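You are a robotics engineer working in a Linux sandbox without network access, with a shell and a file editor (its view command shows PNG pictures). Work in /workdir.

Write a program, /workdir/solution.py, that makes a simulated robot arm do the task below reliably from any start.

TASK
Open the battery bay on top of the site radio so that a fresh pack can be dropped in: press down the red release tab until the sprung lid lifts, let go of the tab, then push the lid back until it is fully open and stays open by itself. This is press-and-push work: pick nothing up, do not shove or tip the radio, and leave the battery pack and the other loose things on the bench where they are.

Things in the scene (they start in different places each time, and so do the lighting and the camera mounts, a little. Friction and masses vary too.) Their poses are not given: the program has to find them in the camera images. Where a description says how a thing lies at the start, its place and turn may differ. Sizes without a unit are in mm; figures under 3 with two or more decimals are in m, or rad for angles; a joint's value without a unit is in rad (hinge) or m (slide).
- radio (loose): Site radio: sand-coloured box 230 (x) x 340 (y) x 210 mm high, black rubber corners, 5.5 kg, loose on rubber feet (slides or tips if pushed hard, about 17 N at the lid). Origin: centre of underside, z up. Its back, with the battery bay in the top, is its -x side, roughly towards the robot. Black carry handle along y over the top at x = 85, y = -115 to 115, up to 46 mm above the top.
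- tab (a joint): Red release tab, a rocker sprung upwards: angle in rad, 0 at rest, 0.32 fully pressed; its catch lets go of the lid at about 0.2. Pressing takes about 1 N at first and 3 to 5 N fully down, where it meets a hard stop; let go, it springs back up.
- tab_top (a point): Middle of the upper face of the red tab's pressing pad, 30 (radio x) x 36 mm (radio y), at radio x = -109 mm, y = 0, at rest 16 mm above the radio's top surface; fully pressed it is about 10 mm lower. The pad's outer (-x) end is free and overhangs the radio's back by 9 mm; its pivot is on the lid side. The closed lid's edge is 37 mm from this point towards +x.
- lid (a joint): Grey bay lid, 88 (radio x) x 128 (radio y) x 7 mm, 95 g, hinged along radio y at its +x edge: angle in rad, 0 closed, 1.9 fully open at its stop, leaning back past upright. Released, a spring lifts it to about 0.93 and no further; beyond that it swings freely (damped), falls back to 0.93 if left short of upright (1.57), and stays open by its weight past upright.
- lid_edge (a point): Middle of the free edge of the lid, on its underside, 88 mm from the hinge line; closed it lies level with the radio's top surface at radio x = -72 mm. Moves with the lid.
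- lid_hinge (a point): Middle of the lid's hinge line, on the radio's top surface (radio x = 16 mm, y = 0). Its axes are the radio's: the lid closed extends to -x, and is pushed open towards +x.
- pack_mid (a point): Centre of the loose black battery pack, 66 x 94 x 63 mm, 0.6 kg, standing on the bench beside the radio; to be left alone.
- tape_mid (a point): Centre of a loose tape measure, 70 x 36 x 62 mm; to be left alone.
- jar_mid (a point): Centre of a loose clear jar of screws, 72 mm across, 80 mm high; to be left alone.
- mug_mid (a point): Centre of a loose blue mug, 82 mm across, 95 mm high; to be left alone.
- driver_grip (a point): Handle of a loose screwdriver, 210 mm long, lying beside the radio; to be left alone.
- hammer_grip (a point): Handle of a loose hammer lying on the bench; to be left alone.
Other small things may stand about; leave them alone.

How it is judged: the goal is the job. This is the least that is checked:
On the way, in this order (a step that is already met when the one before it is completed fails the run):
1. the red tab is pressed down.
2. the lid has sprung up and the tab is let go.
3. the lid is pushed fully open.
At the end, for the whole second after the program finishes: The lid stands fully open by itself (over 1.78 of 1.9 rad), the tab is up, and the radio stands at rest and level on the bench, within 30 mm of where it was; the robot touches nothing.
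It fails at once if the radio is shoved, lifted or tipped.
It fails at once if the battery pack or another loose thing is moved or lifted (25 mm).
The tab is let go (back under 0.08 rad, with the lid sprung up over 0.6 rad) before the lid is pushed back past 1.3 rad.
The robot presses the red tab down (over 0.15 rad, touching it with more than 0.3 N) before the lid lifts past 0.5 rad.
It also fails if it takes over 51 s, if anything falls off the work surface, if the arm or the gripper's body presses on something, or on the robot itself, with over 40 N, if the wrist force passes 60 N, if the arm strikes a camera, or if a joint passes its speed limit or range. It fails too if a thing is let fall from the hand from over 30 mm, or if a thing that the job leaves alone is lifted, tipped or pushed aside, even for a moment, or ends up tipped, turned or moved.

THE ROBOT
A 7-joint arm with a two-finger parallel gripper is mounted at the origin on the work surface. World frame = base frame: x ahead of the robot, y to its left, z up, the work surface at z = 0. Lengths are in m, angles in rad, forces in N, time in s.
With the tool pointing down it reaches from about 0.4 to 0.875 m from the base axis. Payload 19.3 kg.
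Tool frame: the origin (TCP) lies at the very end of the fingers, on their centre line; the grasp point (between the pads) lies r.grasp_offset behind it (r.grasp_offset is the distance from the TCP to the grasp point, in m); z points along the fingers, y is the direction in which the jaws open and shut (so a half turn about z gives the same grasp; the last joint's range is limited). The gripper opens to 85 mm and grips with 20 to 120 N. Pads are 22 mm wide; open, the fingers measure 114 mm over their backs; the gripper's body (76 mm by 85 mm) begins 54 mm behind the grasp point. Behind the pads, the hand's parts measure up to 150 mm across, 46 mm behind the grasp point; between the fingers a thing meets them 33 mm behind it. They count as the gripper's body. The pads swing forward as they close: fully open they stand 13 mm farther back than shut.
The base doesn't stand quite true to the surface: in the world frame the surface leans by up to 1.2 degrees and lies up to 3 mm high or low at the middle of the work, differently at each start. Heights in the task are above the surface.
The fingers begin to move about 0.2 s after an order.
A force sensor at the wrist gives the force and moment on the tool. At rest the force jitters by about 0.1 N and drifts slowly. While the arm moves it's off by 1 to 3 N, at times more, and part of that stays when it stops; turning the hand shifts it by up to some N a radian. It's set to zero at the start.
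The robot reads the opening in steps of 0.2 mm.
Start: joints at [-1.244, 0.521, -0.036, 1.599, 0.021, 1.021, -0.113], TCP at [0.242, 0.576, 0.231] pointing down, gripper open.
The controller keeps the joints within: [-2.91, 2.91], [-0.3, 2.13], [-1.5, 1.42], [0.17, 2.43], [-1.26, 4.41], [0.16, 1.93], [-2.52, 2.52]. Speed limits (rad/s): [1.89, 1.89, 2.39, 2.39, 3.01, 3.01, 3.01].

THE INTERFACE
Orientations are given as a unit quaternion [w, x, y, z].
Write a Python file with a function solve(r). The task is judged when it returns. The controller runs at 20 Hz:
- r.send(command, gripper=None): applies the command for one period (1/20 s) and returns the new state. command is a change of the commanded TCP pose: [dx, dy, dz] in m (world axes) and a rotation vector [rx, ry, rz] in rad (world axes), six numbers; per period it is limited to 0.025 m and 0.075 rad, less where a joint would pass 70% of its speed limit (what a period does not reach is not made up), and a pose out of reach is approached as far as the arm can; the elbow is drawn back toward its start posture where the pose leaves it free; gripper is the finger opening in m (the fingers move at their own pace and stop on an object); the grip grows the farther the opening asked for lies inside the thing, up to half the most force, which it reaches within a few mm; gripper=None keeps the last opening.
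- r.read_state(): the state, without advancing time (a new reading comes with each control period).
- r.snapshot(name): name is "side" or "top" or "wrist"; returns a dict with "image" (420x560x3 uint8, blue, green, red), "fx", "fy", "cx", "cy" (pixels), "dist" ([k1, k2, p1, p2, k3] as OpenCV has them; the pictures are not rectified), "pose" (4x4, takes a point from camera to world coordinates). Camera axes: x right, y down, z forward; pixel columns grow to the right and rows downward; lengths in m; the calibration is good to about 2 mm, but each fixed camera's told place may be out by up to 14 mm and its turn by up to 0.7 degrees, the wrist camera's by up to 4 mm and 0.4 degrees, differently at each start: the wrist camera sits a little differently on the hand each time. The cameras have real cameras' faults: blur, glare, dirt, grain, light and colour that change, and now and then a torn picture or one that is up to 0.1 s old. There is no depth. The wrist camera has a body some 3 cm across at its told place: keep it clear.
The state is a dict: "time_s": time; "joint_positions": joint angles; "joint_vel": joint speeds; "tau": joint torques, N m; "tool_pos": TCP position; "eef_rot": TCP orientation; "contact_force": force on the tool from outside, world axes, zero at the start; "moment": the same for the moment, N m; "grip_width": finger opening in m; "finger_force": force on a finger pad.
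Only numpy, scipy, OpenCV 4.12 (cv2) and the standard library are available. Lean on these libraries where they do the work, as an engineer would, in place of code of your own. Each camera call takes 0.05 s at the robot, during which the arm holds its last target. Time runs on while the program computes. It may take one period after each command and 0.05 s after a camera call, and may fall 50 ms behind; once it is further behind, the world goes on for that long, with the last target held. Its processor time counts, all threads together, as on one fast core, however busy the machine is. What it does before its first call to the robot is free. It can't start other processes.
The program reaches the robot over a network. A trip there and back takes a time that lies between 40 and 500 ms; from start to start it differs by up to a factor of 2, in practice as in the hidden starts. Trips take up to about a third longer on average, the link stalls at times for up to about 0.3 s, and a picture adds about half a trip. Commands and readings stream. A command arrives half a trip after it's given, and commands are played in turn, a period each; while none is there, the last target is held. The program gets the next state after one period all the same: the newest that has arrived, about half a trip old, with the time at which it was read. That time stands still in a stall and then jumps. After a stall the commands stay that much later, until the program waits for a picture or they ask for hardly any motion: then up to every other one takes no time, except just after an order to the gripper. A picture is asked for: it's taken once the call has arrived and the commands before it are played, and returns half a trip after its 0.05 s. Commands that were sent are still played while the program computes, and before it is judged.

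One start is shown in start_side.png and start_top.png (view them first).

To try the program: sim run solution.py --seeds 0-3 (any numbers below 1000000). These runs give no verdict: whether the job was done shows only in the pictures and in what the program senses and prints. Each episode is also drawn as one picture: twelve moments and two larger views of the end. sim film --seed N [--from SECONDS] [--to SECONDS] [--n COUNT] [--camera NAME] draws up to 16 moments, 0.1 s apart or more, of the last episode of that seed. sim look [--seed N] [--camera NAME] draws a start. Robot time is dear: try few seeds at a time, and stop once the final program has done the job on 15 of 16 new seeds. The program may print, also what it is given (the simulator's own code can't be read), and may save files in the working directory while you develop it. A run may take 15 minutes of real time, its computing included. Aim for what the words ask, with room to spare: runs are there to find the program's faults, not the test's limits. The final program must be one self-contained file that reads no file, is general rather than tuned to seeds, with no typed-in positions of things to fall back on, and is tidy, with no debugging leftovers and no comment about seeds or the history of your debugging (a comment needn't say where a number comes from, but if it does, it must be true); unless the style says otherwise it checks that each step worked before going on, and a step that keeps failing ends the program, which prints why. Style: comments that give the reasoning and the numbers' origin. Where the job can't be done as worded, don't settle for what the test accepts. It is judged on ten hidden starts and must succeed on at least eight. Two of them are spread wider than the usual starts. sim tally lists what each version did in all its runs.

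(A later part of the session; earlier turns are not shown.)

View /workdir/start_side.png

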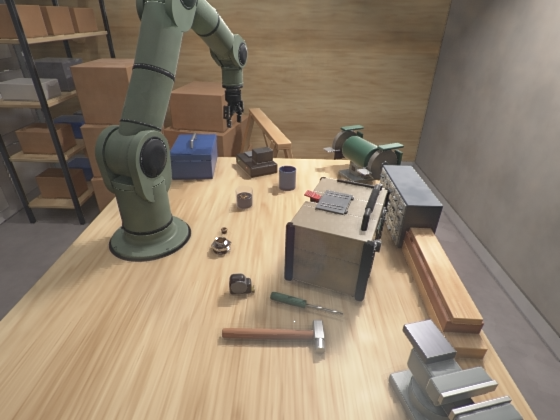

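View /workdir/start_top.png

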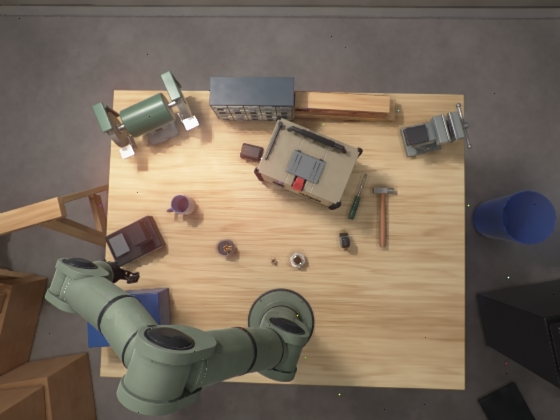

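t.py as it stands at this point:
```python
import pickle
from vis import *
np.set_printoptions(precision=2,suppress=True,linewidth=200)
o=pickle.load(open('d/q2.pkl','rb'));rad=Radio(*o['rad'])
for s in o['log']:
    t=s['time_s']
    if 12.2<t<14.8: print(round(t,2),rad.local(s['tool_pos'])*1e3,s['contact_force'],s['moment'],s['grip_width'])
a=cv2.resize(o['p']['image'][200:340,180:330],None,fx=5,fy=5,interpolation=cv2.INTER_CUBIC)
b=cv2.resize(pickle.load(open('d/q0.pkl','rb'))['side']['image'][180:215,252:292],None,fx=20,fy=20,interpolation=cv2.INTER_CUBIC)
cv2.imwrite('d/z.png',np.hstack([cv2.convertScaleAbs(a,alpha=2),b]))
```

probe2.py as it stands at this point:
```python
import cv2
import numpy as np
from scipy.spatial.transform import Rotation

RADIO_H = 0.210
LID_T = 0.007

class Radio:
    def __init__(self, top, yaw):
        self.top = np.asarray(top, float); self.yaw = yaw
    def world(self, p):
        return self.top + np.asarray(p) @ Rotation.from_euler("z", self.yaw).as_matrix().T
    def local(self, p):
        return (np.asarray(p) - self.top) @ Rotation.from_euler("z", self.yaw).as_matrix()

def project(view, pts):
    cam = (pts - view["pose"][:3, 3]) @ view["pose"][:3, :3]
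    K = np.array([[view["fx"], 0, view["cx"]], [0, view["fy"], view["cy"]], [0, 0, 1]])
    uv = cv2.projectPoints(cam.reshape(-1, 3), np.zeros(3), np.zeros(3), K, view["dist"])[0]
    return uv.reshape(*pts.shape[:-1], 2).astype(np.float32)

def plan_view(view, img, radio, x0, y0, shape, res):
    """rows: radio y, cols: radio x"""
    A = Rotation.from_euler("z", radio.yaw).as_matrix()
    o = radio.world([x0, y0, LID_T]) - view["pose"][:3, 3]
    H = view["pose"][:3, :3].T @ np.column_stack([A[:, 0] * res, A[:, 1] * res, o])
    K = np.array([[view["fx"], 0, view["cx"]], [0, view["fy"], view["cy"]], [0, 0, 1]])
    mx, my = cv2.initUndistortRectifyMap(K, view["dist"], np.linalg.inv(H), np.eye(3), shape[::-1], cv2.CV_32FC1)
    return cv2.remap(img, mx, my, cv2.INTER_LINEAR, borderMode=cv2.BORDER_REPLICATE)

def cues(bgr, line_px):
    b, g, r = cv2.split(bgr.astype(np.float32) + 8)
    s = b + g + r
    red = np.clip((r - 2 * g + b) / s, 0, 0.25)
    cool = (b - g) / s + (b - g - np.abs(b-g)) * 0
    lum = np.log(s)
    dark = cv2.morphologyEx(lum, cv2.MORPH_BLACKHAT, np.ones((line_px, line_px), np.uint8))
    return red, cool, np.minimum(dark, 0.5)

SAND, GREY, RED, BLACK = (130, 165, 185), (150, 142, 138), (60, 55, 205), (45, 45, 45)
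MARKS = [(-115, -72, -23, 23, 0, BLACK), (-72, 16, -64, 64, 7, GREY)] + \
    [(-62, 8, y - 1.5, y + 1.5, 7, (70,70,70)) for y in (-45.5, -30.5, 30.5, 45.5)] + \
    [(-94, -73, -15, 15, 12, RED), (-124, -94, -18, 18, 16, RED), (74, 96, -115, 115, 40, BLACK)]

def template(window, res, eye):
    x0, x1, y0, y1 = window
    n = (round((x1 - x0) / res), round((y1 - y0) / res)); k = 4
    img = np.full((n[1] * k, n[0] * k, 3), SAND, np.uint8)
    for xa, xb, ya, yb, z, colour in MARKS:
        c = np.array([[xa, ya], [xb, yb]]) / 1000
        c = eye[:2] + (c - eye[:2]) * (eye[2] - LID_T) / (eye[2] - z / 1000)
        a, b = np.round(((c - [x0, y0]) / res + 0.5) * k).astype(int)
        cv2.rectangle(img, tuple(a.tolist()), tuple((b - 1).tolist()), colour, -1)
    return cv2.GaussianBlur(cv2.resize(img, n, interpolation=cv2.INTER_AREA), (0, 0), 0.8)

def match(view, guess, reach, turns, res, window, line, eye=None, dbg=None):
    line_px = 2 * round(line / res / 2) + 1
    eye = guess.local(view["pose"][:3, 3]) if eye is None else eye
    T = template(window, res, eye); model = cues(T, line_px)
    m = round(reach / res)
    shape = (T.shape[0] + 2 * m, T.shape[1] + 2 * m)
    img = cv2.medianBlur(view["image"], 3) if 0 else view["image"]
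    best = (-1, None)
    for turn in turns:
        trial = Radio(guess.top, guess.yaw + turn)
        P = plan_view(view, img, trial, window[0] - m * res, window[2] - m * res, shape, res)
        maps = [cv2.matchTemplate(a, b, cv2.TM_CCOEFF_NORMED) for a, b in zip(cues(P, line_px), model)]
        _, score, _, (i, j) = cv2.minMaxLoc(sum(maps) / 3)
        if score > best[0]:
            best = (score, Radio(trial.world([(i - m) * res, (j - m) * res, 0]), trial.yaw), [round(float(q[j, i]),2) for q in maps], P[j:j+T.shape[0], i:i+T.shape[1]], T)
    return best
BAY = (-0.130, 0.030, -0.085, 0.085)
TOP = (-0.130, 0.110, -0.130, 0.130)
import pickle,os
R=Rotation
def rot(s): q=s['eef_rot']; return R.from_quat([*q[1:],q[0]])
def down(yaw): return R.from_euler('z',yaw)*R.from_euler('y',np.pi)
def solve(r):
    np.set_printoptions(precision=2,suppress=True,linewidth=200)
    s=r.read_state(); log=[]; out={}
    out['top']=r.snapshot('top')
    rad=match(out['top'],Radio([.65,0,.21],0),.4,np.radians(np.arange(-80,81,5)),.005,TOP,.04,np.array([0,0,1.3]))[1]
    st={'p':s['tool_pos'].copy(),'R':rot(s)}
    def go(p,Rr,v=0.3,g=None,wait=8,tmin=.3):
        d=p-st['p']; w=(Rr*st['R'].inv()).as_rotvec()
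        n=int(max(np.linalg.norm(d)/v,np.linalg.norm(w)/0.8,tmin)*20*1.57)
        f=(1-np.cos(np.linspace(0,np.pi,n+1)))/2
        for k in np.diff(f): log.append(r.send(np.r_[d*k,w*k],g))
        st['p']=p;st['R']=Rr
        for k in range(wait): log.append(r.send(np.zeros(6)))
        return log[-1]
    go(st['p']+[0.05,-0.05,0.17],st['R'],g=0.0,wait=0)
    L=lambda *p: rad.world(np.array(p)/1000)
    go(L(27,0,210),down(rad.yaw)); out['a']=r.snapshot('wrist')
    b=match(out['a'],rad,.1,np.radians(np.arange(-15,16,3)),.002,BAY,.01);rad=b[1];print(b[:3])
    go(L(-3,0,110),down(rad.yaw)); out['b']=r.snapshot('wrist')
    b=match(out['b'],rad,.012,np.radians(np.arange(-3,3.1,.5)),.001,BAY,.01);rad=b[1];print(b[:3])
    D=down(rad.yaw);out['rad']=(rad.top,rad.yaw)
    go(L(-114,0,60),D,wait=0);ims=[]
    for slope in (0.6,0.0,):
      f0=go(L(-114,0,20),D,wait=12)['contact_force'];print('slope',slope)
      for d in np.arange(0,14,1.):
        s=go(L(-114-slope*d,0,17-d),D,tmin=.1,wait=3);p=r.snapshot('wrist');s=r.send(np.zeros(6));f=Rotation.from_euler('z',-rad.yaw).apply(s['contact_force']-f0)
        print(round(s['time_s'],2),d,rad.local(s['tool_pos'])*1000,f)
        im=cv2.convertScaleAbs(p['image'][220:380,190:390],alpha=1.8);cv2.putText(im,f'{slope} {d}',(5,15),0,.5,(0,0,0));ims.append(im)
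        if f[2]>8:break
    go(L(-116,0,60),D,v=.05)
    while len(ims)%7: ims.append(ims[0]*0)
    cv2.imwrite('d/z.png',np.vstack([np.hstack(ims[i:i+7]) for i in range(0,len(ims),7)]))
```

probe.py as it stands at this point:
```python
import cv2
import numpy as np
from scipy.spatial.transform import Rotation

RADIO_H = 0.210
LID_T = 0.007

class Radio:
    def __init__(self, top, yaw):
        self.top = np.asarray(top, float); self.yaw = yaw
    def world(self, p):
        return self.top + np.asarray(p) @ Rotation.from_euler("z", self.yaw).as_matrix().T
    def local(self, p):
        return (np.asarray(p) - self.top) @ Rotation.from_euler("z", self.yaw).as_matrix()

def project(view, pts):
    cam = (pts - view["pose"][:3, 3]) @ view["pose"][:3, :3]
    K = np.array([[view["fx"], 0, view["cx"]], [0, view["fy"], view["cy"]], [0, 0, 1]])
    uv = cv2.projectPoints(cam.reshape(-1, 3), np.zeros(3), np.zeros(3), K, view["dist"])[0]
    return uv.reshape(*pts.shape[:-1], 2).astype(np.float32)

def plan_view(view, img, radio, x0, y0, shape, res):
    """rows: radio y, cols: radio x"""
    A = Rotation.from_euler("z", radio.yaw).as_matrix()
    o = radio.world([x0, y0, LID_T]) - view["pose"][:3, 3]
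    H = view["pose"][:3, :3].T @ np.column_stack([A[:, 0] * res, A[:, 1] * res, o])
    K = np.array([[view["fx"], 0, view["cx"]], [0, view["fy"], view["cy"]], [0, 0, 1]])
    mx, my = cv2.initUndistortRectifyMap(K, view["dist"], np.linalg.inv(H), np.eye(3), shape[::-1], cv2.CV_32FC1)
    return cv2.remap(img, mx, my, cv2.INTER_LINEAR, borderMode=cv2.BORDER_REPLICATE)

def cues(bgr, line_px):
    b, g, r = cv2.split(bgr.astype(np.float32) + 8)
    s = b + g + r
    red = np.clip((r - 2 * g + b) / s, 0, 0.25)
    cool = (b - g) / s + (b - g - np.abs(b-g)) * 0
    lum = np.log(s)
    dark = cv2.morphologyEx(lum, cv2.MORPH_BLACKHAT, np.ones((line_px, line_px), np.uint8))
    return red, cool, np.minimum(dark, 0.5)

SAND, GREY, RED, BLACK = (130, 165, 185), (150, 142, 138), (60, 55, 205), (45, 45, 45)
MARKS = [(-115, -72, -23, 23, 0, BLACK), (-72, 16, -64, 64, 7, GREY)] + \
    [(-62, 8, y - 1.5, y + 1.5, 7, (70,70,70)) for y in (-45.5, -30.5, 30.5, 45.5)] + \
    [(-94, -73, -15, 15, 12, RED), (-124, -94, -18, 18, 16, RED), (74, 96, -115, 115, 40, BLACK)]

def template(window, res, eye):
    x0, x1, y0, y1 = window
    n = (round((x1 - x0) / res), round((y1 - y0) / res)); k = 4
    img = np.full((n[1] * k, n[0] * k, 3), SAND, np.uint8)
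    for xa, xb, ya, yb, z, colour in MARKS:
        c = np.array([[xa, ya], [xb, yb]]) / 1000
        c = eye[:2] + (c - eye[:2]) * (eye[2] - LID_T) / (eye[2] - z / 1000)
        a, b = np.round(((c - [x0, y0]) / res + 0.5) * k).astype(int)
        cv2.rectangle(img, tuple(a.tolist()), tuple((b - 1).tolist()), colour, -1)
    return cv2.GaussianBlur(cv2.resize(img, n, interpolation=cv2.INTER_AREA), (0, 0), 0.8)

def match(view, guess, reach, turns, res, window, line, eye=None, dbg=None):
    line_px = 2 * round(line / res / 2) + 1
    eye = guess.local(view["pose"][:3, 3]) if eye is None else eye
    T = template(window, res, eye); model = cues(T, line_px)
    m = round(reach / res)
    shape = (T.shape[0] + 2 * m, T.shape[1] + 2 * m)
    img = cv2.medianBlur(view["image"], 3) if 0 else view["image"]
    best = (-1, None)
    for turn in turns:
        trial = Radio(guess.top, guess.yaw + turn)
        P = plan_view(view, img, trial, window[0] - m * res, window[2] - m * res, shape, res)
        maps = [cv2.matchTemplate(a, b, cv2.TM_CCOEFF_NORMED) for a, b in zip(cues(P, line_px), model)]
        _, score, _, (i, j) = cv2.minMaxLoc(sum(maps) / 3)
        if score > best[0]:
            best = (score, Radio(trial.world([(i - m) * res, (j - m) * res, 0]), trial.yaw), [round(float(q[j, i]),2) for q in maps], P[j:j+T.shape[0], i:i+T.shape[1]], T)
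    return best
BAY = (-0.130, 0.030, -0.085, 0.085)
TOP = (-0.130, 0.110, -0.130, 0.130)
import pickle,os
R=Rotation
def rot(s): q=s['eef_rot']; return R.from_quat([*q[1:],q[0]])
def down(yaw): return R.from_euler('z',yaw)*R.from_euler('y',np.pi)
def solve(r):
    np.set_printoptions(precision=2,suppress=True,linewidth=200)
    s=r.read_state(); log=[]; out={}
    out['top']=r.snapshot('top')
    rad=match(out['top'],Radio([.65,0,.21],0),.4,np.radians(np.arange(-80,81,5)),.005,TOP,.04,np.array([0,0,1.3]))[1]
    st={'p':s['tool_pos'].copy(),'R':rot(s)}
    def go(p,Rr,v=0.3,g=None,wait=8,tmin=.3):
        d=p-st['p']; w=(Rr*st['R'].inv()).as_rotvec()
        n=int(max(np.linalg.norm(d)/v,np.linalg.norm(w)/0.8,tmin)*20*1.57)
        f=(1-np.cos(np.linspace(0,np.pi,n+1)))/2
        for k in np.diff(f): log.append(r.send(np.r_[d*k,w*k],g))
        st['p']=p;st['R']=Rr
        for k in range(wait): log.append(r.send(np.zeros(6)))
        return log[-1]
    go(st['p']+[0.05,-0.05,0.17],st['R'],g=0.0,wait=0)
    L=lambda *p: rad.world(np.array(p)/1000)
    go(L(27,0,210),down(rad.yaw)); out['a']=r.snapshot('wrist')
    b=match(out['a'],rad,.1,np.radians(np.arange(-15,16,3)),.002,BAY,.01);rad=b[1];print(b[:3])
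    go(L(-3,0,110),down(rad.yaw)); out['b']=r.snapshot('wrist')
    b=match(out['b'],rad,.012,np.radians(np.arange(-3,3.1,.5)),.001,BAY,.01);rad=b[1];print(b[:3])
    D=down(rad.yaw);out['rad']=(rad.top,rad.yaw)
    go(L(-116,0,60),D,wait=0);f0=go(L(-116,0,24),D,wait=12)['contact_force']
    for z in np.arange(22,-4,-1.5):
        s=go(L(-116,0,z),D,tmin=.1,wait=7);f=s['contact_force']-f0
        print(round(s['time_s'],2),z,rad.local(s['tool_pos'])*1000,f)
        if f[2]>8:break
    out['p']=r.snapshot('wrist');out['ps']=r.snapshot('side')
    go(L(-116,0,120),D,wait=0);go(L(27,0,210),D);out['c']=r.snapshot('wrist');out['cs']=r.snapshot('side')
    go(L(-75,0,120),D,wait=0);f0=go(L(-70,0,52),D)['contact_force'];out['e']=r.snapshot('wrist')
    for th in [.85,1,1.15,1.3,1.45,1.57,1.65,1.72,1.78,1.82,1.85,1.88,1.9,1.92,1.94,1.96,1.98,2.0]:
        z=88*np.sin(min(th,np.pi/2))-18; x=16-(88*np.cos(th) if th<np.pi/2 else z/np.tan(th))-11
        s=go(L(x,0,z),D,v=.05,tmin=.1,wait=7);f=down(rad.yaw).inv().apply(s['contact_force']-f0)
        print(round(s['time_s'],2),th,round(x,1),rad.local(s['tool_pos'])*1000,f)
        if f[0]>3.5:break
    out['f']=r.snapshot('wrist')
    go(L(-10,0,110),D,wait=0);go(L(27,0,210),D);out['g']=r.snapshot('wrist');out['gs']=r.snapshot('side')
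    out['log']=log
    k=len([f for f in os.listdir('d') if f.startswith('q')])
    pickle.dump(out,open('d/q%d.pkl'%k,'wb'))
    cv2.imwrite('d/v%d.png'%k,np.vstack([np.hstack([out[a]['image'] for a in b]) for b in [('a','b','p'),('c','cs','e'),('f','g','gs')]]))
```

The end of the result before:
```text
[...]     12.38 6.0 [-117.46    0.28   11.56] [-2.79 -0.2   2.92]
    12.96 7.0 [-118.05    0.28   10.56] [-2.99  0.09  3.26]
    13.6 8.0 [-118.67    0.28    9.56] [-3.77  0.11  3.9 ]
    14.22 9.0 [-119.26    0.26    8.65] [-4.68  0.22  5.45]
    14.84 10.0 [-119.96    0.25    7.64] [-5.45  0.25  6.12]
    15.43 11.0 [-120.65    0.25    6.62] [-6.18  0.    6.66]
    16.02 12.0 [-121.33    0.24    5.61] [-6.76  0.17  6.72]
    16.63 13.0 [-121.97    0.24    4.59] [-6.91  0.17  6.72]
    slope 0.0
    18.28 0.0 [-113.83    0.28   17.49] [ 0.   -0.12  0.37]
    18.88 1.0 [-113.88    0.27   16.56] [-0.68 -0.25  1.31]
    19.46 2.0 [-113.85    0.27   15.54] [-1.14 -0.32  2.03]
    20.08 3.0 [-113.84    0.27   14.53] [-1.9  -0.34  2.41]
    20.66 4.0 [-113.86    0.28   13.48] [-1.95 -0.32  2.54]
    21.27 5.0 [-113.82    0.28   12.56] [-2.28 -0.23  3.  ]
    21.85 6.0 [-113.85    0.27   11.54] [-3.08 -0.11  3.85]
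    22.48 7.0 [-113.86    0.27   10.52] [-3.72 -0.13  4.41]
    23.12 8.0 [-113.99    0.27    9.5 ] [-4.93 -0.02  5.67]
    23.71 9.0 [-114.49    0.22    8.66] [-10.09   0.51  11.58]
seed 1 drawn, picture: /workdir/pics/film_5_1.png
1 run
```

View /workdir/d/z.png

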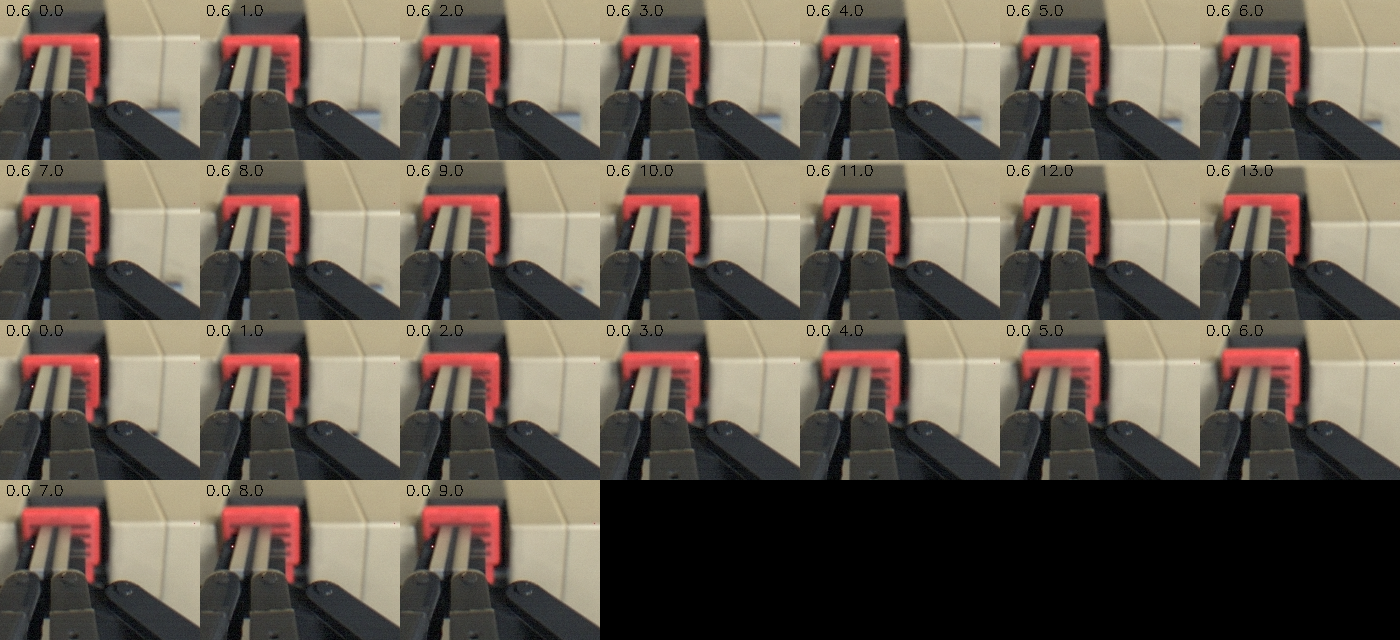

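```bash
cd /workdir; python3 - <<'E'
s=open('probe.py').read()
i=s.index("    go(L(-116,0,60)");j=s.index("    out['log']=log")
new='''    go(L(-114,0,60),D,wait=0);ims=[]
    for k,(x0,slope) in enumerate([(-112,1.0),(-120,.6),(-106,.6),(-106,1.),(-112,1.4)]):
      f0=go(L(x0,0,20),D,wait=9,v=.1)['contact_force'];print('x0, slope',x0,slope)
      for d in np.arange(0,17,1.5):
        s=go(L(x0-slope*d,0,17-d),D,tmin=.1,wait=5)
        if k==0:
          p=r.snapshot('wrist');s=r.send(np.zeros(6))
          im=cv2.convertScaleAbs(p['image'][220:380,190:390],alpha=1.8);cv2.putText(im,f'{slope} {d}',(5,15),0,.5,(0,0,0));ims.append(cv2.resize(im,None,fx=2,fy=2,interpolation=cv2.INTER_CUBIC))
        f=Rotation.from_euler('z',-rad.yaw).apply(s['contact_force']-f0)
        print(round(s['time_s'],2),d,rad.local(s['tool_pos'])*1000,f)
        if f[2]>8:break
      go(st['p']+[0,0,.018],D,v=.1,wait=0)
    go(L(-116,0,60),D,v=.05)
    while len(ims)%4: ims.append(ims[0]*0)
    cv2.imwrite('d/z.png',np.vstack([np.hstack(ims[i:i+4]) for i in range(0,len(ims),4)]))
'''
open('probe2.py','w').write(s[:i]+new)
E
sim run probe2.py --seeds 1
```

View /workdir/d/z.png

```text
seed 1: ran (42.59 s)
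  peaks (forces smoothed over 0.04 s; joint_speed as a share of its limit): {'wrist_N': 17.11, 'joint_speed': 0.42}
  printed:
    (0.8325870633125305, <program.Radio object at 0x7f5657f8ba70>, [0.96, 0.91, 0.63])
    (0.8515569567680359, <program.Radio object at 0x7f5657f93650>, [0.96, 0.92, 0.68])
    x0, slope -112 1.0
    8.83 0.0 [-111.81    0.26   17.6 ] [-0.22  0.26 -0.15]
    9.58 1.5 [-113.33    0.27   16.07] [0.03 0.15 0.27]
    10.25 3.0 [-114.85    0.27   14.56] [0.03 0.11 0.16]
    10.97 4.5 [-116.35    0.27   13.06] [0.35 0.12 0.39]
    11.68 6.0 [-117.86    0.28   11.56] [ 0.17 -0.14  0.54]
    12.38 7.5 [-119.36    0.28   10.06] [0.17 0.04 0.81]
    13.12 9.0 [-120.89    0.28    8.53] [0.09 0.29 0.46]
    13.87 10.5 [-122.3     0.28    7.09] [1.2  0.33 1.29]
    14.58 12.0 [-123.86    0.27    5.57] [0.27 0.29 1.81]
    15.28 13.5 [-125.34    0.28    4.08] [0.5  0.35 1.78]
    15.98 15.0 [-126.1     0.27    3.06] [3.25 0.31 6.33]
    16.68 16.5 [-126.43    0.25    2.39] [ 6.69  0.5  13.29]
    x0, slope -120 0.6
    18.43 0.0 [-120.07    0.27   17.18] [-0.33 -0.35  1.03]
    18.81 1.5 [-120.99    0.26   15.82] [-0.61 -0.49  1.14]
    19.24 3.0 [-121.85    0.26   14.4 ] [-2.09 -0.5   2.67]
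    19.64 4.5 [-122.68    0.27   12.9 ] [-2.86 -0.8   2.95]
    20.04 6.0 [-123.48    0.28   11.41] [-2.2  -0.56  2.55]
    20.43 7.5 [-124.38    0.28    9.91] [-1.41 -0.39  1.91]
    20.82 9.0 [-125.31    0.27    8.41] [-1.62 -0.77  3.12]
    21.24 10.5 [-126.24    0.28    6.91] [-1.71 -0.93  3.15]
    21.63 12.0 [-127.15    0.28    5.38] [-1.55 -0.82  3.5 ]
    22.04 13.5 [-127.98    0.28    3.91] [-1.53 -0.85  3.09]
    22.43 15.0 [-128.54    0.26    2.73] [-1.06 -0.62  7.28]
    22.83 16.5 [-128.81    0.21    1.96] [-1.1  -0.05 16.14]
    x0, slope -106 0.6
    24.59 0.0 [-106.03    0.3    17.21] [ 0.15 -0.04 -0.31]
    24.98 1.5 [-106.88    0.28   15.83] [ 0.51 -0.22 -0.31]
    25.39 3.0 [-107.87    0.25   14.46] [-1.18  0.22  1.91]
    25.78 4.5 [-108.88    0.24   12.9 ] [-2.96  0.13  3.73]
    26.19 6.0 [-109.68    0.25   11.4 ] [-4.09 -0.21  4.27]
    26.59 7.5 [-110.55    0.25    9.96] [-4.83 -0.08  4.84]
    26.98 9.0 [-111.57    0.22    8.63] [-6.9   0.24  9.46]
    x0, slope -106 1.0
    28.74 0.0 [-105.99    0.3    17.25] [-0.35  0.3   0.09]
    29.12 1.5 [-107.54    0.27   15.85] [0.59 0.43 0.27]
    29.54 3.0 [-108.99    0.27   14.44] [0.54 0.17 0.53]
    29.92 4.5 [-110.61    0.29   12.85] [ 0.49 -0.1   0.73]
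    30.34 6.0 [-111.98    0.27   11.43] [0.63 0.41 0.74]
    30.74 7.5 [-113.48    0.27    9.94] [0.28 0.44 1.07]
    31.13 9.0 [-114.96    0.27    8.44] [1.09 0.18 1.21]
    31.51 10.5 [-116.6     0.28    6.85] [0.9  0.19 1.75]
    31.93 12.0 [-118.01    0.27    5.41] [0.99 0.17 1.87]
    32.34 13.5 [-118.84    0.26    4.38] [2.52 0.29 5.69]
    32.74 15.0 [-119.16    0.24    3.79] [ 5.71  0.33 13.41]
    x0, slope -112 1.4
    34.48 0.0 [-112.03    0.3    17.19] [-0.05  0.1   0.22]
    34.88 1.5 [-114.19    0.26   15.87] [ 0.86 -0.17  0.39]
    35.28 3.0 [-116.28    0.25   14.42] [0.55 0.14 0.72]
    35.69 4.5 [-118.35    0.26   12.92] [0.57 0.08 1.04]
    36.08 6.0 [-120.49    0.26   11.38] [0.71 0.17 1.04]
    36.48 7.5 [-122.56    0.27    9.91] [0.44 0.02 1.17]
    36.88 9.0 [-124.63    0.26    8.42] [ 0.94 -0.13  1.24]
    37.27 10.5 [-126.89    0.29    6.84] [1.   0.19 1.58]
    37.68 12.0 [-128.86    0.26    5.41] [1.07 0.26 1.65]
    38.09 13.5 [-130.94    0.26    3.92] [0.72 0.27 1.75]
    38.48 15.0 [-132.99    0.25    2.45] [ 1.13 -0.06  2.14]
    38.89 16.5 [-134.08    0.25    1.6 ] [3.78 0.24 7.57]
seed 1 drawn, picture: /workdir/pics/film_6_1.png
1 run
```

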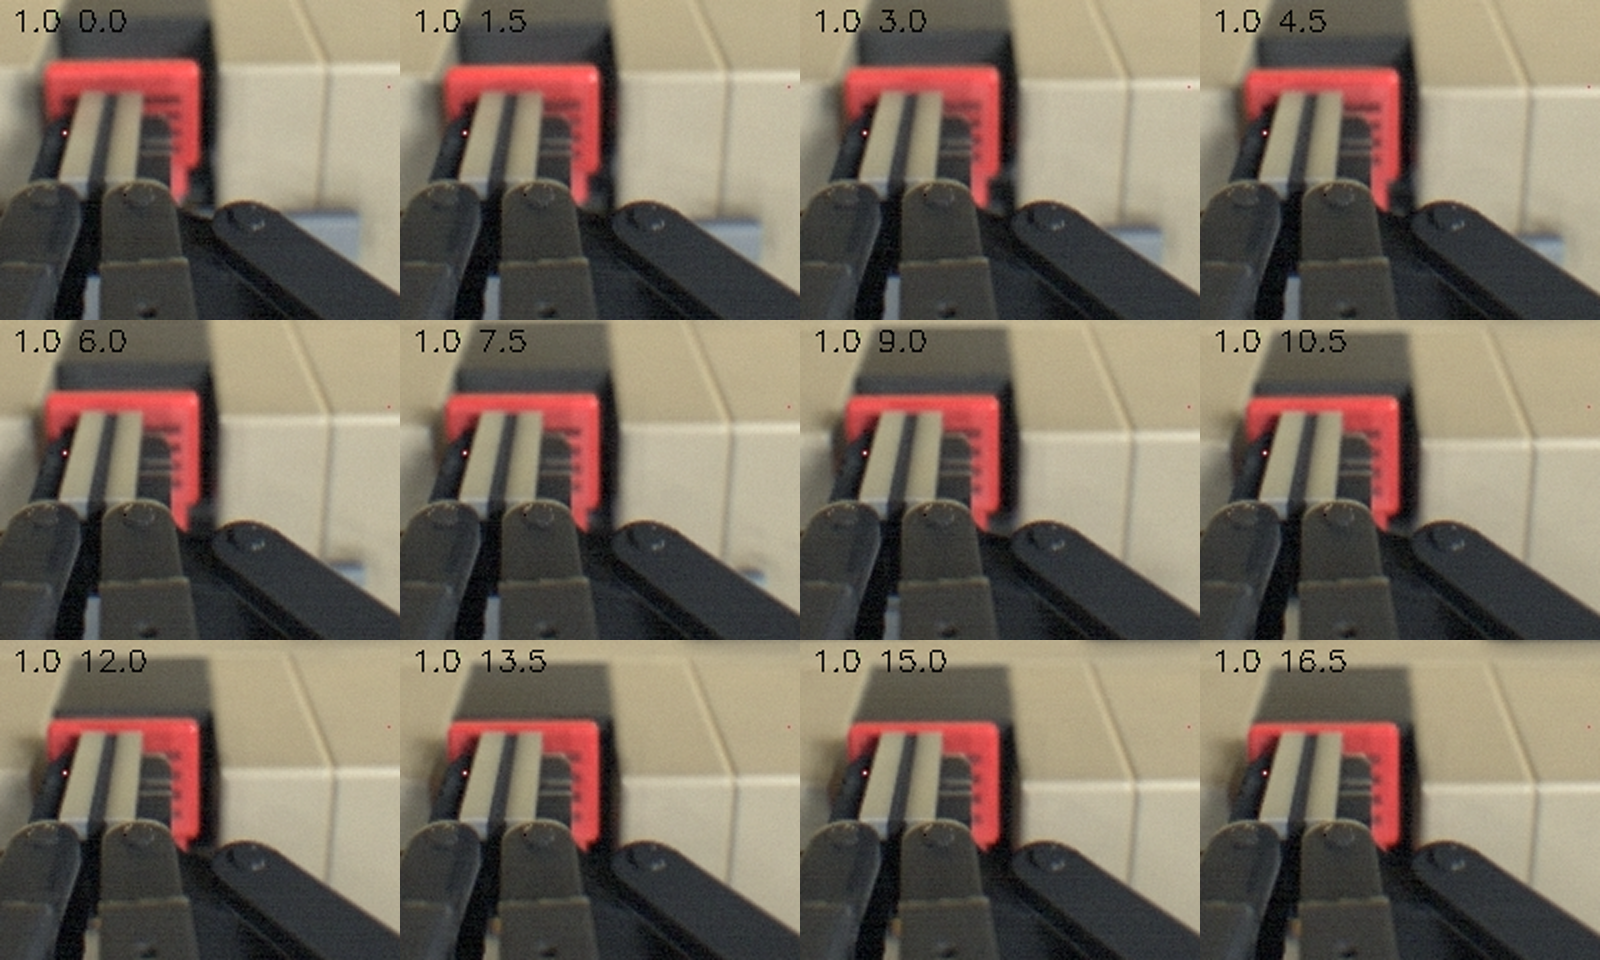

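```bash
cd /workdir; cat > solution.py <<'E'
"""Open the site radio's battery bay with the shut fingers, pointing down.

1. Find the radio in the top camera, then measure it with the wrist camera.
2. Feel for the red tab, press it to its stop, let go, and see that the lid is up.
3. Sweep the lid back, feel for its stop, withdraw, and see that it stays open.

Lengths are in m, angles in rad, forces in N. "Radio coordinates" have the task's
radio axes, with the origin moved up to the middle of the radio's top surface.
"""
from collections import deque

import cv2
import numpy as np
from scipy.spatial.transform import Rotation

PERIOD = 0.05

# Geometry from the task description.
RADIO_HEIGHT = 0.210
TAB_TOP = 0.016
HINGE_X = 0.016
LID_LENGTH, LID_HALF_WIDTH, LID_THICKNESS = 0.088, 0.064, 0.007
LID_STOP = 1.9
PAD_HALF_WIDTH = 0.011

# Fingertip places for taking pictures. The wrist camera is 82 mm to the robot's
# side of the fingers, so these put it over the bay with the fingers out of the way.
# The high one also shows the whole lid when that is fully open.
HIGH_LOOK = (0.015, 0.0, 0.200)
CLOSE_LOOK = (-0.005, 0.0, 0.110)

ATTEMPTS = 2  # per step; one more would not fit in the 51 s allowed


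class StepFailed(Exception):
    """A step did not work; the message says why."""


class Radio:
    """Where the radio stands: the middle of its top surface, and its turn about z."""

    def __init__(self, top, yaw):
        self.top = np.asarray(top, float)
        self.yaw = yaw
        self.axes = Rotation.from_euler("z", yaw).as_matrix()

    def world(self, points):
        return self.top + np.asarray(points) @ self.axes.T

    def local(self, points):
        return (np.asarray(points) - self.top) @ self.axes


# ---------------------------------------------------------------------- vision
# A picture is warped onto the plane of the closed lid's top face and compared with
# a drawing of the radio. Colours (BGR), ribs, notch, bay and liner were read off
# wrist pictures; the other sizes are the task's.

SAND, GREY, RED, DARK = (130, 165, 185), (150, 142, 138), (60, 55, 205), (55, 55, 55)

# Parts of the top that are compared: x from, x to, y from, y to.
BAY_WINDOW = (-0.130, 0.030, -0.085, 0.085)        # tab and closed lid
SWING_WINDOW = (-0.130, 0.110, -0.095, 0.095)      # the lid at any angle
HANDLE_WINDOW = (-0.130, 0.110, -0.130, 0.130)     # carry handle as well

MIN_SCORE = 0.5  # true matches scored 0.7 to 0.9 in trial pictures


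def rectangle(x0, x1, y0, y1, z):
    return np.array([[x0, y0, z], [x1, y0, z], [x1, y1, z], [x0, y1, z]])


def radio_shapes(lid_angle, eye):
    """Convex (corners, colour) shapes in radio coordinates, to be painted in order."""
    hinge = np.array([HINGE_X, 0.0, 0.0])
    swing = Rotation.from_euler("y", lid_angle)

    def on_lid(*box):
        return hinge + swing.apply(rectangle(*box))

    lid = [on_lid(-LID_LENGTH, 0, -LID_HALF_WIDTH, LID_HALF_WIDTH, z)
           for z in (0, LID_THICKNESS)]
    if swing.inv().apply(eye - hinge)[2] > 0:  # the ribbed top faces the camera
        markings = [on_lid(-0.078, -0.008, y - 0.0015, y + 0.0015, LID_THICKNESS)
                    for y in (-0.0455, -0.0305, 0.0305, 0.0455)]
    else:  # the underside does, with its dark liner
        markings = [on_lid(-0.080, -0.008, -0.0465, 0.0465, 0)]
    return [
        (rectangle(-0.115, -0.067, -0.023, 0.023, 0), DARK),       # notch for the tab
        (rectangle(-0.067, 0.000, -0.051, 0.051, 0), DARK),        # bay, less its lit far wall
        (rectangle(0.074, 0.096, -0.115, 0.115, 0.040), DARK),     # carry handle
        (np.vstack(lid), GREY),
        *[(marking, DARK) for marking in markings],
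        (rectangle(-0.094, -0.073, -0.015, 0.015, 0.012), RED),    # the tab's neck
        (rectangle(-0.124, -0.094, -0.018, 0.018, TAB_TOP), RED),  # the tab's pad
    ]


def draw_radio(window, pixel, eye, lid_angle):
    """The window as a camera at `eye` should show it once warped (columns x, rows y)."""
    x0, x1, y0, y1 = window
    size = round((x1 - x0) / pixel), round((y1 - y0) / pixel)
    fine = 4  # drawn larger and shrunk, so that edges fall between pixels
    canvas = np.full((size[1] * fine, size[0] * fine, 3), SAND, np.uint8)
    for corners, colour in radio_shapes(lid_angle, eye):
        parallax = (eye[2] - LID_THICKNESS) / (eye[2] - corners[:, 2:])
        flat = eye[:2] + (corners[:, :2] - eye[:2]) * parallax
        outline = np.round(((flat - (x0, y0)) / pixel + 0.5) * fine - 0.5).astype(np.int32)
        cv2.fillConvexPoly(canvas, cv2.convexHull(outline), colour)
    return cv2.GaussianBlur(cv2.resize(canvas, size, interpolation=cv2.INTER_AREA), (0, 0), 0.8)


def warp(view, radio, corner, size, pixel):
    """The picture, undistorted and laid onto the lid's plane from `corner` (x, y) on."""
    origin = radio.world([*corner, LID_THICKNESS]) - view["pose"][:3, 3]
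    to_camera = view["pose"][:3, :3].T @ np.column_stack([radio.axes[:, :2] * pixel, origin])
    intrinsics = np.array([[view["fx"], 0, view["cx"]], [0, view["fy"], view["cy"]], [0, 0, 1]])
    maps = cv2.initUndistortRectifyMap(intrinsics, view["dist"], np.linalg.inv(to_camera),
                                       np.eye(3), size, cv2.CV_32FC1)
    return cv2.remap(view["image"], *maps, cv2.INTER_LINEAR, borderMode=cv2.BORDER_REPLICATE)


def cues(image):
    """Redness (tab), blueness (grey lid on sand), dark lines and overall darkness.

    All are ratios or logarithms, so the strength of the light hardly matters.
    """
    blue, green, red = cv2.split(image.astype(np.float32) + 8)  # offset calms grain in blacks
    total = blue + green + red
    brightness = np.log(total)
    lines = cv2.morphologyEx(brightness, cv2.MORPH_BLACKHAT, np.ones((9, 9), np.uint8))
    return (np.clip((red - 2 * green + blue) / total, 0, 0.25), (blue - green) / total,
            np.minimum(lines, 0.5), brightness)


def match(view, guess, window, pixel, reach, turns=(0.0,), lid_angles=(0.0,)):
    """Best fit within `reach` of the guess, over the given turns and lid angles.

    Returns (score, radio, lid angle); the score is the cues' mean correlation.
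    """
    eye = guess.local(view["pose"][:3, 3])
    drawings = [cues(draw_radio(window, pixel, eye, angle)) for angle in lid_angles]
    margin = round(reach / pixel)
    rows, columns = drawings[0][0].shape
    size = columns + 2 * margin, rows + 2 * margin
    corner = window[0] - margin * pixel, window[2] - margin * pixel
    fits = []
    for turn in turns:
        trial = Radio(guess.top, guess.yaw + turn)
        seen = cues(warp(view, trial, corner, size, pixel))
        for angle, drawn in zip(lid_angles, drawings):
            scores = np.mean([cv2.matchTemplate(a, b, cv2.TM_CCOEFF_NORMED)
                              for a, b in zip(seen, drawn)], axis=0)
            _, score, _, place = cv2.minMaxLoc(scores)
            shift = (np.array(place) - margin) * pixel
            fits.append((score, Radio(trial.world([*shift, 0]), trial.yaw), angle))
    return max(fits, key=lambda fit: fit[0])


def spread(limit_deg, step_deg):
    return np.radians(np.arange(-limit_deg, limit_deg + step_deg / 2, step_deg))


# ---------------------------------------------------------------------- motion

class Arm:
    """Keeps track of the commanded pose, since commands are increments."""

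    def __init__(self, robot):
        self.robot = robot
        self.state = robot.read_state()
        self.forces = deque([self.state["contact_force"]], maxlen=3)
        self.adopt_measured_pose()

    def adopt_measured_pose(self):
        self.position = np.array(self.state["tool_pos"])
        self.rotation = Rotation.from_quat(np.roll(self.state["eef_rot"], -1))

    def step(self, shift=np.zeros(3), turn=np.zeros(3), gripper=None):
        self.state = self.robot.send(np.r_[shift, turn], gripper)
        self.position = self.position + shift
        self.rotation = Rotation.from_rotvec(turn) * self.rotation
        self.forces.append(self.state["contact_force"])

    def hold(self, seconds):
        for _ in range(round(seconds / PERIOD)):
            self.step()

    def force(self):
        """Median of the last three readings: jerks of the arm give one-period spikes."""
        return np.median(self.forces, axis=0)

    def move(self, target, rotation=None, speed=0.3):
        """Minimum-jerk straight move; `speed` is the peak, 1.875 times the mean.

        A stall of the link stops the arm dead, and the jolt at the wrist grows with
        the speed, so it stays well under the controller's 0.5 m/s.
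        """
        shift = target - self.position
        turn = np.zeros(3) if rotation is None else (rotation * self.rotation.inv()).as_rotvec()
        seconds = 1.875 * max(np.linalg.norm(shift) / speed, np.linalg.norm(turn) / 1.0, 0.3)
        t = np.linspace(0, 1, round(seconds / PERIOD) + 1)
        for share in np.diff(t ** 3 * (10 - 15 * t + 6 * t ** 2)):
            self.step(shift * share, turn * share)

    def settle(self):
        """Wait until the readings show the arm still at the commanded place.

        Motion lost at a joint limit is not made up, so if it does not get there,
        the measured pose becomes the commanded one and False is returned.
        """
        for _ in range(round(1.5 / PERIOD)):  # longest round trip, a stall and the arm's lag
            self.step()
            arrived = np.linalg.norm(self.state["tool_pos"] - self.position) < 0.0025
            if arrived and np.abs(self.state["joint_vel"]).max() < 0.02:
                self.hold(0.15)  # a picture may be 0.1 s old; also refreshes force()
                return True
        self.adopt_measured_pose()
        return False

    def place(self, target):
        """Move to a point from which a contact begins, and make sure of being there."""
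        for _ in range(ATTEMPTS):
            self.move(target, speed=0.2)
            if self.settle():
                return
        raise StepFailed(f"the arm cannot reach {np.round(target, 3)}")

    def creep(self, direction, distance, limit, zero, lead=0.001):
        """Advance slowly until the force, less `zero`, stays over `limit`; True if it did.

        The arm is stiff (about 8 N/mm measured against the lid's stop) and readings
        are late, so the command never runs more than `lead` ahead of the position
        last reported. That bounds the overshoot whatever the link does.
        """
        direction = np.asarray(direction) / np.linalg.norm(direction)
        start, advanced_at = self.state["tool_pos"], self.state["time_s"]
        stride, sent = lead / 4, 0.0

        def touching():
            return np.linalg.norm(self.force() - zero) > limit

        while sent < distance:
            if touching():
                self.hold(0.3)  # motion alone can fake a newton or two: believe it at rest
                if touching():
                    return True
            ahead = sent - (self.state["tool_pos"] - start) @ direction
            # Joint friction can swallow the whole lead, hence a stride after a long wait.
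            if ahead + stride <= lead or self.state["time_s"] - advanced_at > 0.6:
                self.step(direction * stride)
                sent, advanced_at = sent + stride, self.state["time_s"]
            else:
                self.step()
        self.hold(0.2)
        return touching()


# ------------------------------------------------------------------------ task

def hand_rotation(radio):
    """Fingers down, square to the radio, camera on the radio's -x side.

    The last joint then stands at about 1.53 + yaw - bearing and ends at 2.52, so the
    yaw is capped 0.2 short of that; a fingertip a little askew works as well.
    """
    bearing = np.arctan2(radio.top[1], radio.top[0])
    return Rotation.from_euler("yz", [np.pi, min(radio.yaw, bearing + 0.8)])


def go_look(arm, radio, place):
    arm.move(radio.world(place), hand_rotation(radio))
    arm.settle()  # falling short does no harm here: each picture comes with its pose


def spot_radio(robot):
    """Rough pose from the top camera, searching all the bench in front of the arm."""
    middle_of_reach = Radio([0.64, 0.0, RADIO_HEIGHT], 0.0)  # the arm reaches 0.4 to 0.875
    for _ in range(3):
        score, radio, _ = match(robot.snapshot("top"), middle_of_reach, HANDLE_WINDOW,
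                                pixel=0.005, reach=0.4, turns=spread(85, 5))
        if score > MIN_SCORE:
            return radio
    raise StepFailed(f"the top camera does not show the radio (best score {score:.2f})")


def measure_radio(arm, radio):
    """Refine the pose with the wrist camera until two pictures in a row agree."""
    previous = None
    for place in (HIGH_LOOK, CLOSE_LOOK, CLOSE_LOOK, HIGH_LOOK, CLOSE_LOOK):
        go_look(arm, radio, place)
        view = arm.robot.snapshot("wrist")
        # The top camera's pose errors add up to 30 mm; search twice that, then finely.
        _, rough, _ = match(view, radio, BAY_WINDOW, 0.002, 0.06, spread(12, 3))
        score, radio_seen, _ = match(view, rough, BAY_WINDOW, 0.001, 0.005, spread(2.5, 0.5))
        if score < MIN_SCORE:
            continue
        radio = radio_seen
        if (previous is not None and np.linalg.norm(radio.top - previous.top) < 0.005
                and abs(radio.yaw - previous.yaw) < np.radians(2.5)):
            return radio
        previous = radio
    raise StepFailed("the wrist camera gives no consistent view of the tab and lid")


def measure_lid(arm, radio):
    """Lid angle from above: the median of three pictures, in case one is torn."""
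    go_look(arm, radio, HIGH_LOOK)
    # Every 0.05 rad, to a little past the stop so that readings there are not clipped.
    angles = np.arange(0, LID_STOP + 0.16, 0.05)
    readings = []
    for _ in range(3):
        score, _, angle = match(arm.robot.snapshot("wrist"), radio, SWING_WINDOW,
                                pixel=0.002, reach=0.008, lid_angles=angles)
        if score > MIN_SCORE:
            readings.append(angle)
    if not readings:
        raise StepFailed("the wrist camera does not show the bay where it was measured")
    return float(np.median(readings))


def press_tab(arm, radio):
    """Press the tab to its stop and let go; returns the radio with its height as felt."""
    # The bench's lean and offset leave the height open by about 8 mm: start 11 mm
    # above the pad, 2 mm outward of its middle, and feel for its 1 N preload.
    above = radio.world([-0.111, 0, TAB_TOP + 0.011])
    arm.move(above + (0, 0, 0.04))
    arm.place(above)
    zero = arm.force()
    if not arm.creep((0, 0, -1), 0.024, 1.1, zero, lead=0.002):
        arm.move(above + (0, 0, 0.04))
        return radio
    # The force passes 1.1 N with the pad about 1 mm down.
    felt_top = arm.state["tool_pos"][2] + 0.001 - TAB_TOP

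    # The pad swings outward about as fast as it sinks. In trials a straight push bound
    # at over 11 N, with as much again sideways on the radio; drawn outward by 1 to 1.4
    # times the depth it took 2 N, let go at about 10 mm and met the stop at 12 to 15 mm.
    along_arc = radio.axes @ (-1.2, 0, -1)
    path_per_depth = np.linalg.norm(along_arc)
    jammed = arm.creep(along_arc, 0.008 * path_per_depth, 8.0, zero, lead=0.002)
    if not jammed:
        arm.creep(along_arc, 0.009 * path_per_depth, 4.0, zero, lead=0.0013)
    arm.hold(0.3)  # lets the lid clear the catch
    arm.move(arm.position + (0, 0, 0.05), speed=0.15)
    return Radio([*radio.top[:2], felt_top], radio.yaw)


def pushing_point(angle):
    """Fingertip place, in radio coordinates, that holds the lid at `angle`.

    Up to upright the lid's edge rests on the fingers' side, 18 mm above the tip, and
    the hand rises with it so that nothing rubs. Past upright the tip's corner leads.
    """
    height = LID_LENGTH * np.sin(min(angle, np.pi / 2)) - 0.018
    ahead_of_hinge = LID_LENGTH * np.cos(angle) if angle < np.pi / 2 else height / np.tan(angle)
    return np.array([HINGE_X - ahead_of_hinge - PAD_HALF_WIDTH, 0, height])


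def push_lid(arm, radio):
    """Sweep the lid over from its sprung angle, touch it onto its stop, and withdraw."""
    # 30 mm short of the sprung lid clears the tongue on its edge and any pose error.
    start = pushing_point(0.93) - (0.030, 0, 0)
    arm.move(radio.world([start[0], 0, 0.110]), hand_rotation(radio))
    arm.place(radio.world(start))
    zero = arm.force()

    # The lid is free up to its stop. 1.78 rad is 9 mm short of it, which is more than
    # the wrist camera's error, so the sweep may run at about 40 mm/s.
    sweep = [*np.linspace(start, pushing_point(0.93), 16),
             *[pushing_point(angle) for angle in np.linspace(0.93, 1.78, 38)]]
    for point in sweep:
        arm.step(radio.world(point) - arm.position)
        if np.linalg.norm(arm.force() - zero) > 8.0:  # half of what moves the radio
            break
    else:
        arm.settle()
        arm.creep(radio.axes[:, 0], 0.018, 1.5, arm.force())

    # Back off the lid before rising, so as not to drag it along.
    arm.move(arm.position + radio.axes @ (-0.025, 0, 0.005), speed=0.1)
    arm.move(arm.position + (0, 0, 0.05))


def release_lid(arm, radio):
    for _ in range(ATTEMPTS):
        radio = press_tab(arm, radio)
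        angle = measure_lid(arm, radio)
        if angle > 0.6:  # the task's mark for "sprung up"
            print(f"tab let go, lid sprung up to {angle:.2f} rad")
            return radio
    raise StepFailed(f"the lid does not spring up when the tab is pressed ({angle:.2f} rad)")


def open_lid(arm, radio):
    for _ in range(ATTEMPTS):
        push_lid(arm, radio)
        angle = measure_lid(arm, radio)
        if angle > 1.78:  # the task's mark for "fully open"
            print(f"lid stands open by itself at {angle:.2f} rad")
            return
    raise StepFailed(f"the lid does not stay fully open ({angle:.2f} rad)")


def solve(r):
    cv2.setNumThreads(1)  # all threads' time is charged, so more would gain nothing
    try:
        radio = spot_radio(r)
        arm = Arm(r)
        arm.step(gripper=0.0)
        # Rise before crossing the bench: the carry handle is higher than the start.
        arm.move(np.array([*arm.position[:2], RADIO_HEIGHT + HIGH_LOOK[2]]))
        radio = measure_radio(arm, radio)
        radio = release_lid(arm, radio)
        open_lid(arm, radio)
    except StepFailed as reason:
        print(f"stopped: {reason}")
E
cat > t.py <<'E'
import pickle,glob,time
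from solution import *
import solution as S
cv2.setNumThreads(1)
np.set_printoptions(precision=4,suppress=True,linewidth=200)
o=pickle.load(open('d/q2.pkl','rb'));rad=Radio(*o['rad']);print(o['rad'])
for k in 'ab':
    t=time.time();a=match(o[k],rad,BAY_WINDOW,.002,.06,spread(12,3));b=match(o[k],a[1],BAY_WINDOW,.001,.005,spread(2.5,.5));print(a[0],b[0],b[1].top,b[1].yaw,time.time()-t)
ims=[]
for k in 'acg':
    t=time.time();A=np.arange(0,2.06,.05);b=match(o[k],rad,SWING_WINDOW,.002,.008,lid_angles=A);print(b[0],b[1].top,b[2],time.time()-t)
    print(np.array([match(o[k],rad,SWING_WINDOW,.002,.008,lid_angles=[a])[0] for a in A]).round(2))
    T=draw_radio(SWING_WINDOW,.002,rad.local(o[k]['pose'][:3,3]),b[2]);ims.append(np.vstack([T,warp(o[k],b[1],(-.13,-.095),T.shape[1::-1],.002)]))
cv2.imwrite('d/z.png',cv2.resize(np.hstack(ims),None,fx=4,fy=4))
v=pickle.load(open('d/q1.pkl','rb'))['top']
for f in sorted(glob.glob('tops/*')):
    v['image']=cv2.imread(f);b=match(v,Radio([.64,0,.21],0),HANDLE_WINDOW,.005,.4,spread(85,5));print(f,round(b[0],2),b[1].top,round(np.degrees(b[1].yaw)),end=' | ')
    im=v['image'];c=b[1].top;Tc=np.linalg.inv(v['pose'])@[*c,1];u,w=int(Tc[0]/Tc[2]*341+281),int(Tc[1]/Tc[2]*341+210)
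    cv2.circle(im,(u,w),30,(130,165,185),-1);print('masked',round(match(v,Radio([.64,0,.21],0),HANDLE_WINDOW,.005,.4,spread(85,5))[0],2))
E
python3 t.py
```

View /workdir/d/z.png

```text
(array([ 0.6735, -0.0354,  0.21  ]), np.float64(0.15707963267948966))
0.8079336285591125 0.8135325908660889 [ 0.6745 -0.0353  0.21  ] 0.15707963267948966 0.10150337219238281
0.8198288679122925 0.8188933730125427 [ 0.6745 -0.0353  0.21  ] 0.15707963267948966 0.0974729061126709
0.8176608681678772 [ 0.6735 -0.0354  0.21  ] 0.0 0.15778470039367676
[0.82 0.82 0.81 0.81 0.8  0.8  0.8  0.79 0.78 0.77 0.75 0.74 0.72 0.71 0.71 0.72 0.71 0.71 0.7  0.7  0.7  0.7  0.69 0.69 0.69 0.7  0.7  0.69 0.68 0.66 0.63 0.62 0.59 0.57 0.56 0.55 0.55 0.54 0.53
 0.53 0.53 0.52]
0.7762491106987 [ 0.6715 -0.0358  0.21  ] 0.9500000000000001 0.15081048011779785
[0.66 0.67 0.67 0.67 0.67 0.67 0.67 0.68 0.68 0.68 0.68 0.69 0.7  0.71 0.72 0.73 0.74 0.76 0.77 0.78 0.76 0.74 0.72 0.72 0.72 0.72 0.71 0.71 0.68 0.66 0.63 0.61 0.62 0.62 0.61 0.6  0.59 0.58 0.58
 0.57 0.58 0.57]
0.7295113801956177 [ 0.6715 -0.0358  0.21  ] 1.9500000000000002 0.14543914794921875
[0.51 0.51 0.51 0.5  0.5  0.5  0.5  0.5  0.5  0.5  0.5  0.5  0.51 0.51 0.52 0.52 0.52 0.52 0.53 0.54 0.55 0.55 0.56 0.57 0.58 0.59 0.6  0.61 0.61 0.6  0.59 0.6  0.62 0.65 0.66 0.68 0.69 0.71 0.73
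 0.73 0.72 0.7 ]
tops/10.png 0.84 [0.5963 0.0177 0.21  ] 10 | masked 0.44
tops/11.png 0.84 [ 0.615  -0.1212  0.21  ] -55 | masked 0.5
tops/12.png 0.8 [0.535 0.025 0.21 ] 0 | masked 0.42
tops/13.png 0.85 [0.58  0.075 0.21 ] 0 | masked 0.38
tops/14.png 0.81 [ 0.6183 -0.1336  0.21  ] -5 | masked 0.43
tops/15.png 0.79 [0.6467 0.009  0.21  ] -10 | masked 0.49
tops/16.png 0.85 [0.6064 0.0479 0.21  ] 15 | masked 0.38
tops/17.png 0.86 [ 0.6341 -0.0095  0.21  ] -5 | masked 0.43
tops/18.png 0.85 [ 0.5814 -0.0139  0.21  ] -35 | masked 0.38
tops/19.png 0.77 [0.573  0.0936 0.21  ] -20 | masked 0.42
tops/20.png 0.85 [ 0.5468 -0.1098  0.21  ] -20 | masked 0.35
tops/21.png 0.8 [ 0.6391 -0.01    0.21  ] -5 | masked 0.41
tops/22.png 0.76 [0.7147 0.0304 0.21  ] 15 | masked 0.39
tops/23.png 0.67 [ 0.59  -0.005  0.21 ] 0 | masked 0.46
tops/24.png 0.82 [ 0.6646 -0.0043  0.21  ] -10 | masked 0.5
tops/25.png 0.8 [ 0.7049 -0.1054  0.21  ] -15 | masked 0.38
tops/26.png 0.87 [ 0.6117 -0.051   0.21  ] 30 | masked 0.48
tops/27.png 0.76 [0.6712 0.0419 0.21  ] -20 | masked 0.43
tops/28.png 0.77 [0.5856 0.013  0.21  ] -40 | masked 0.45
tops/29.png 0.81 [ 0.5485 -0.2022  0.21  ] -10 | masked 0.4
tops/30.png 0.78 [ 0.5485 -0.0296  0.21  ] -10 | masked 0.42
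tops/31.png 0.83 [ 0.6103 -0.0526  0.21  ] -5 | masked 0.38
tops/32.png 0.82 [0.7278 0.0206 0.21  ] 10 | masked 0.47
tops/33.png 0.82 [ 0.6815 -0.0182  0.21  ] -30 | masked 0.42
tops/34.png 0.76 [0.5233 0.1006 0.21  ] -5 | masked 0.39
tops/35.png 0.88 [ 0.6014 -0.1031  0.21  ] 30 | masked 0.37
tops/36.png 0.8 [0.5865 0.0064 0.21  ] 15 | masked 0.41
tops/37.png 0.85 [ 0.5537 -0.0863  0.21  ] 10 | masked 0.4
tops/38.png 0.77 [ 0.5538 -0.1477  0.21  ] -15 | masked 0.46
tops/39.png 0.77 [0.5476 0.061  0.21  ] -15 | masked 0.45
```

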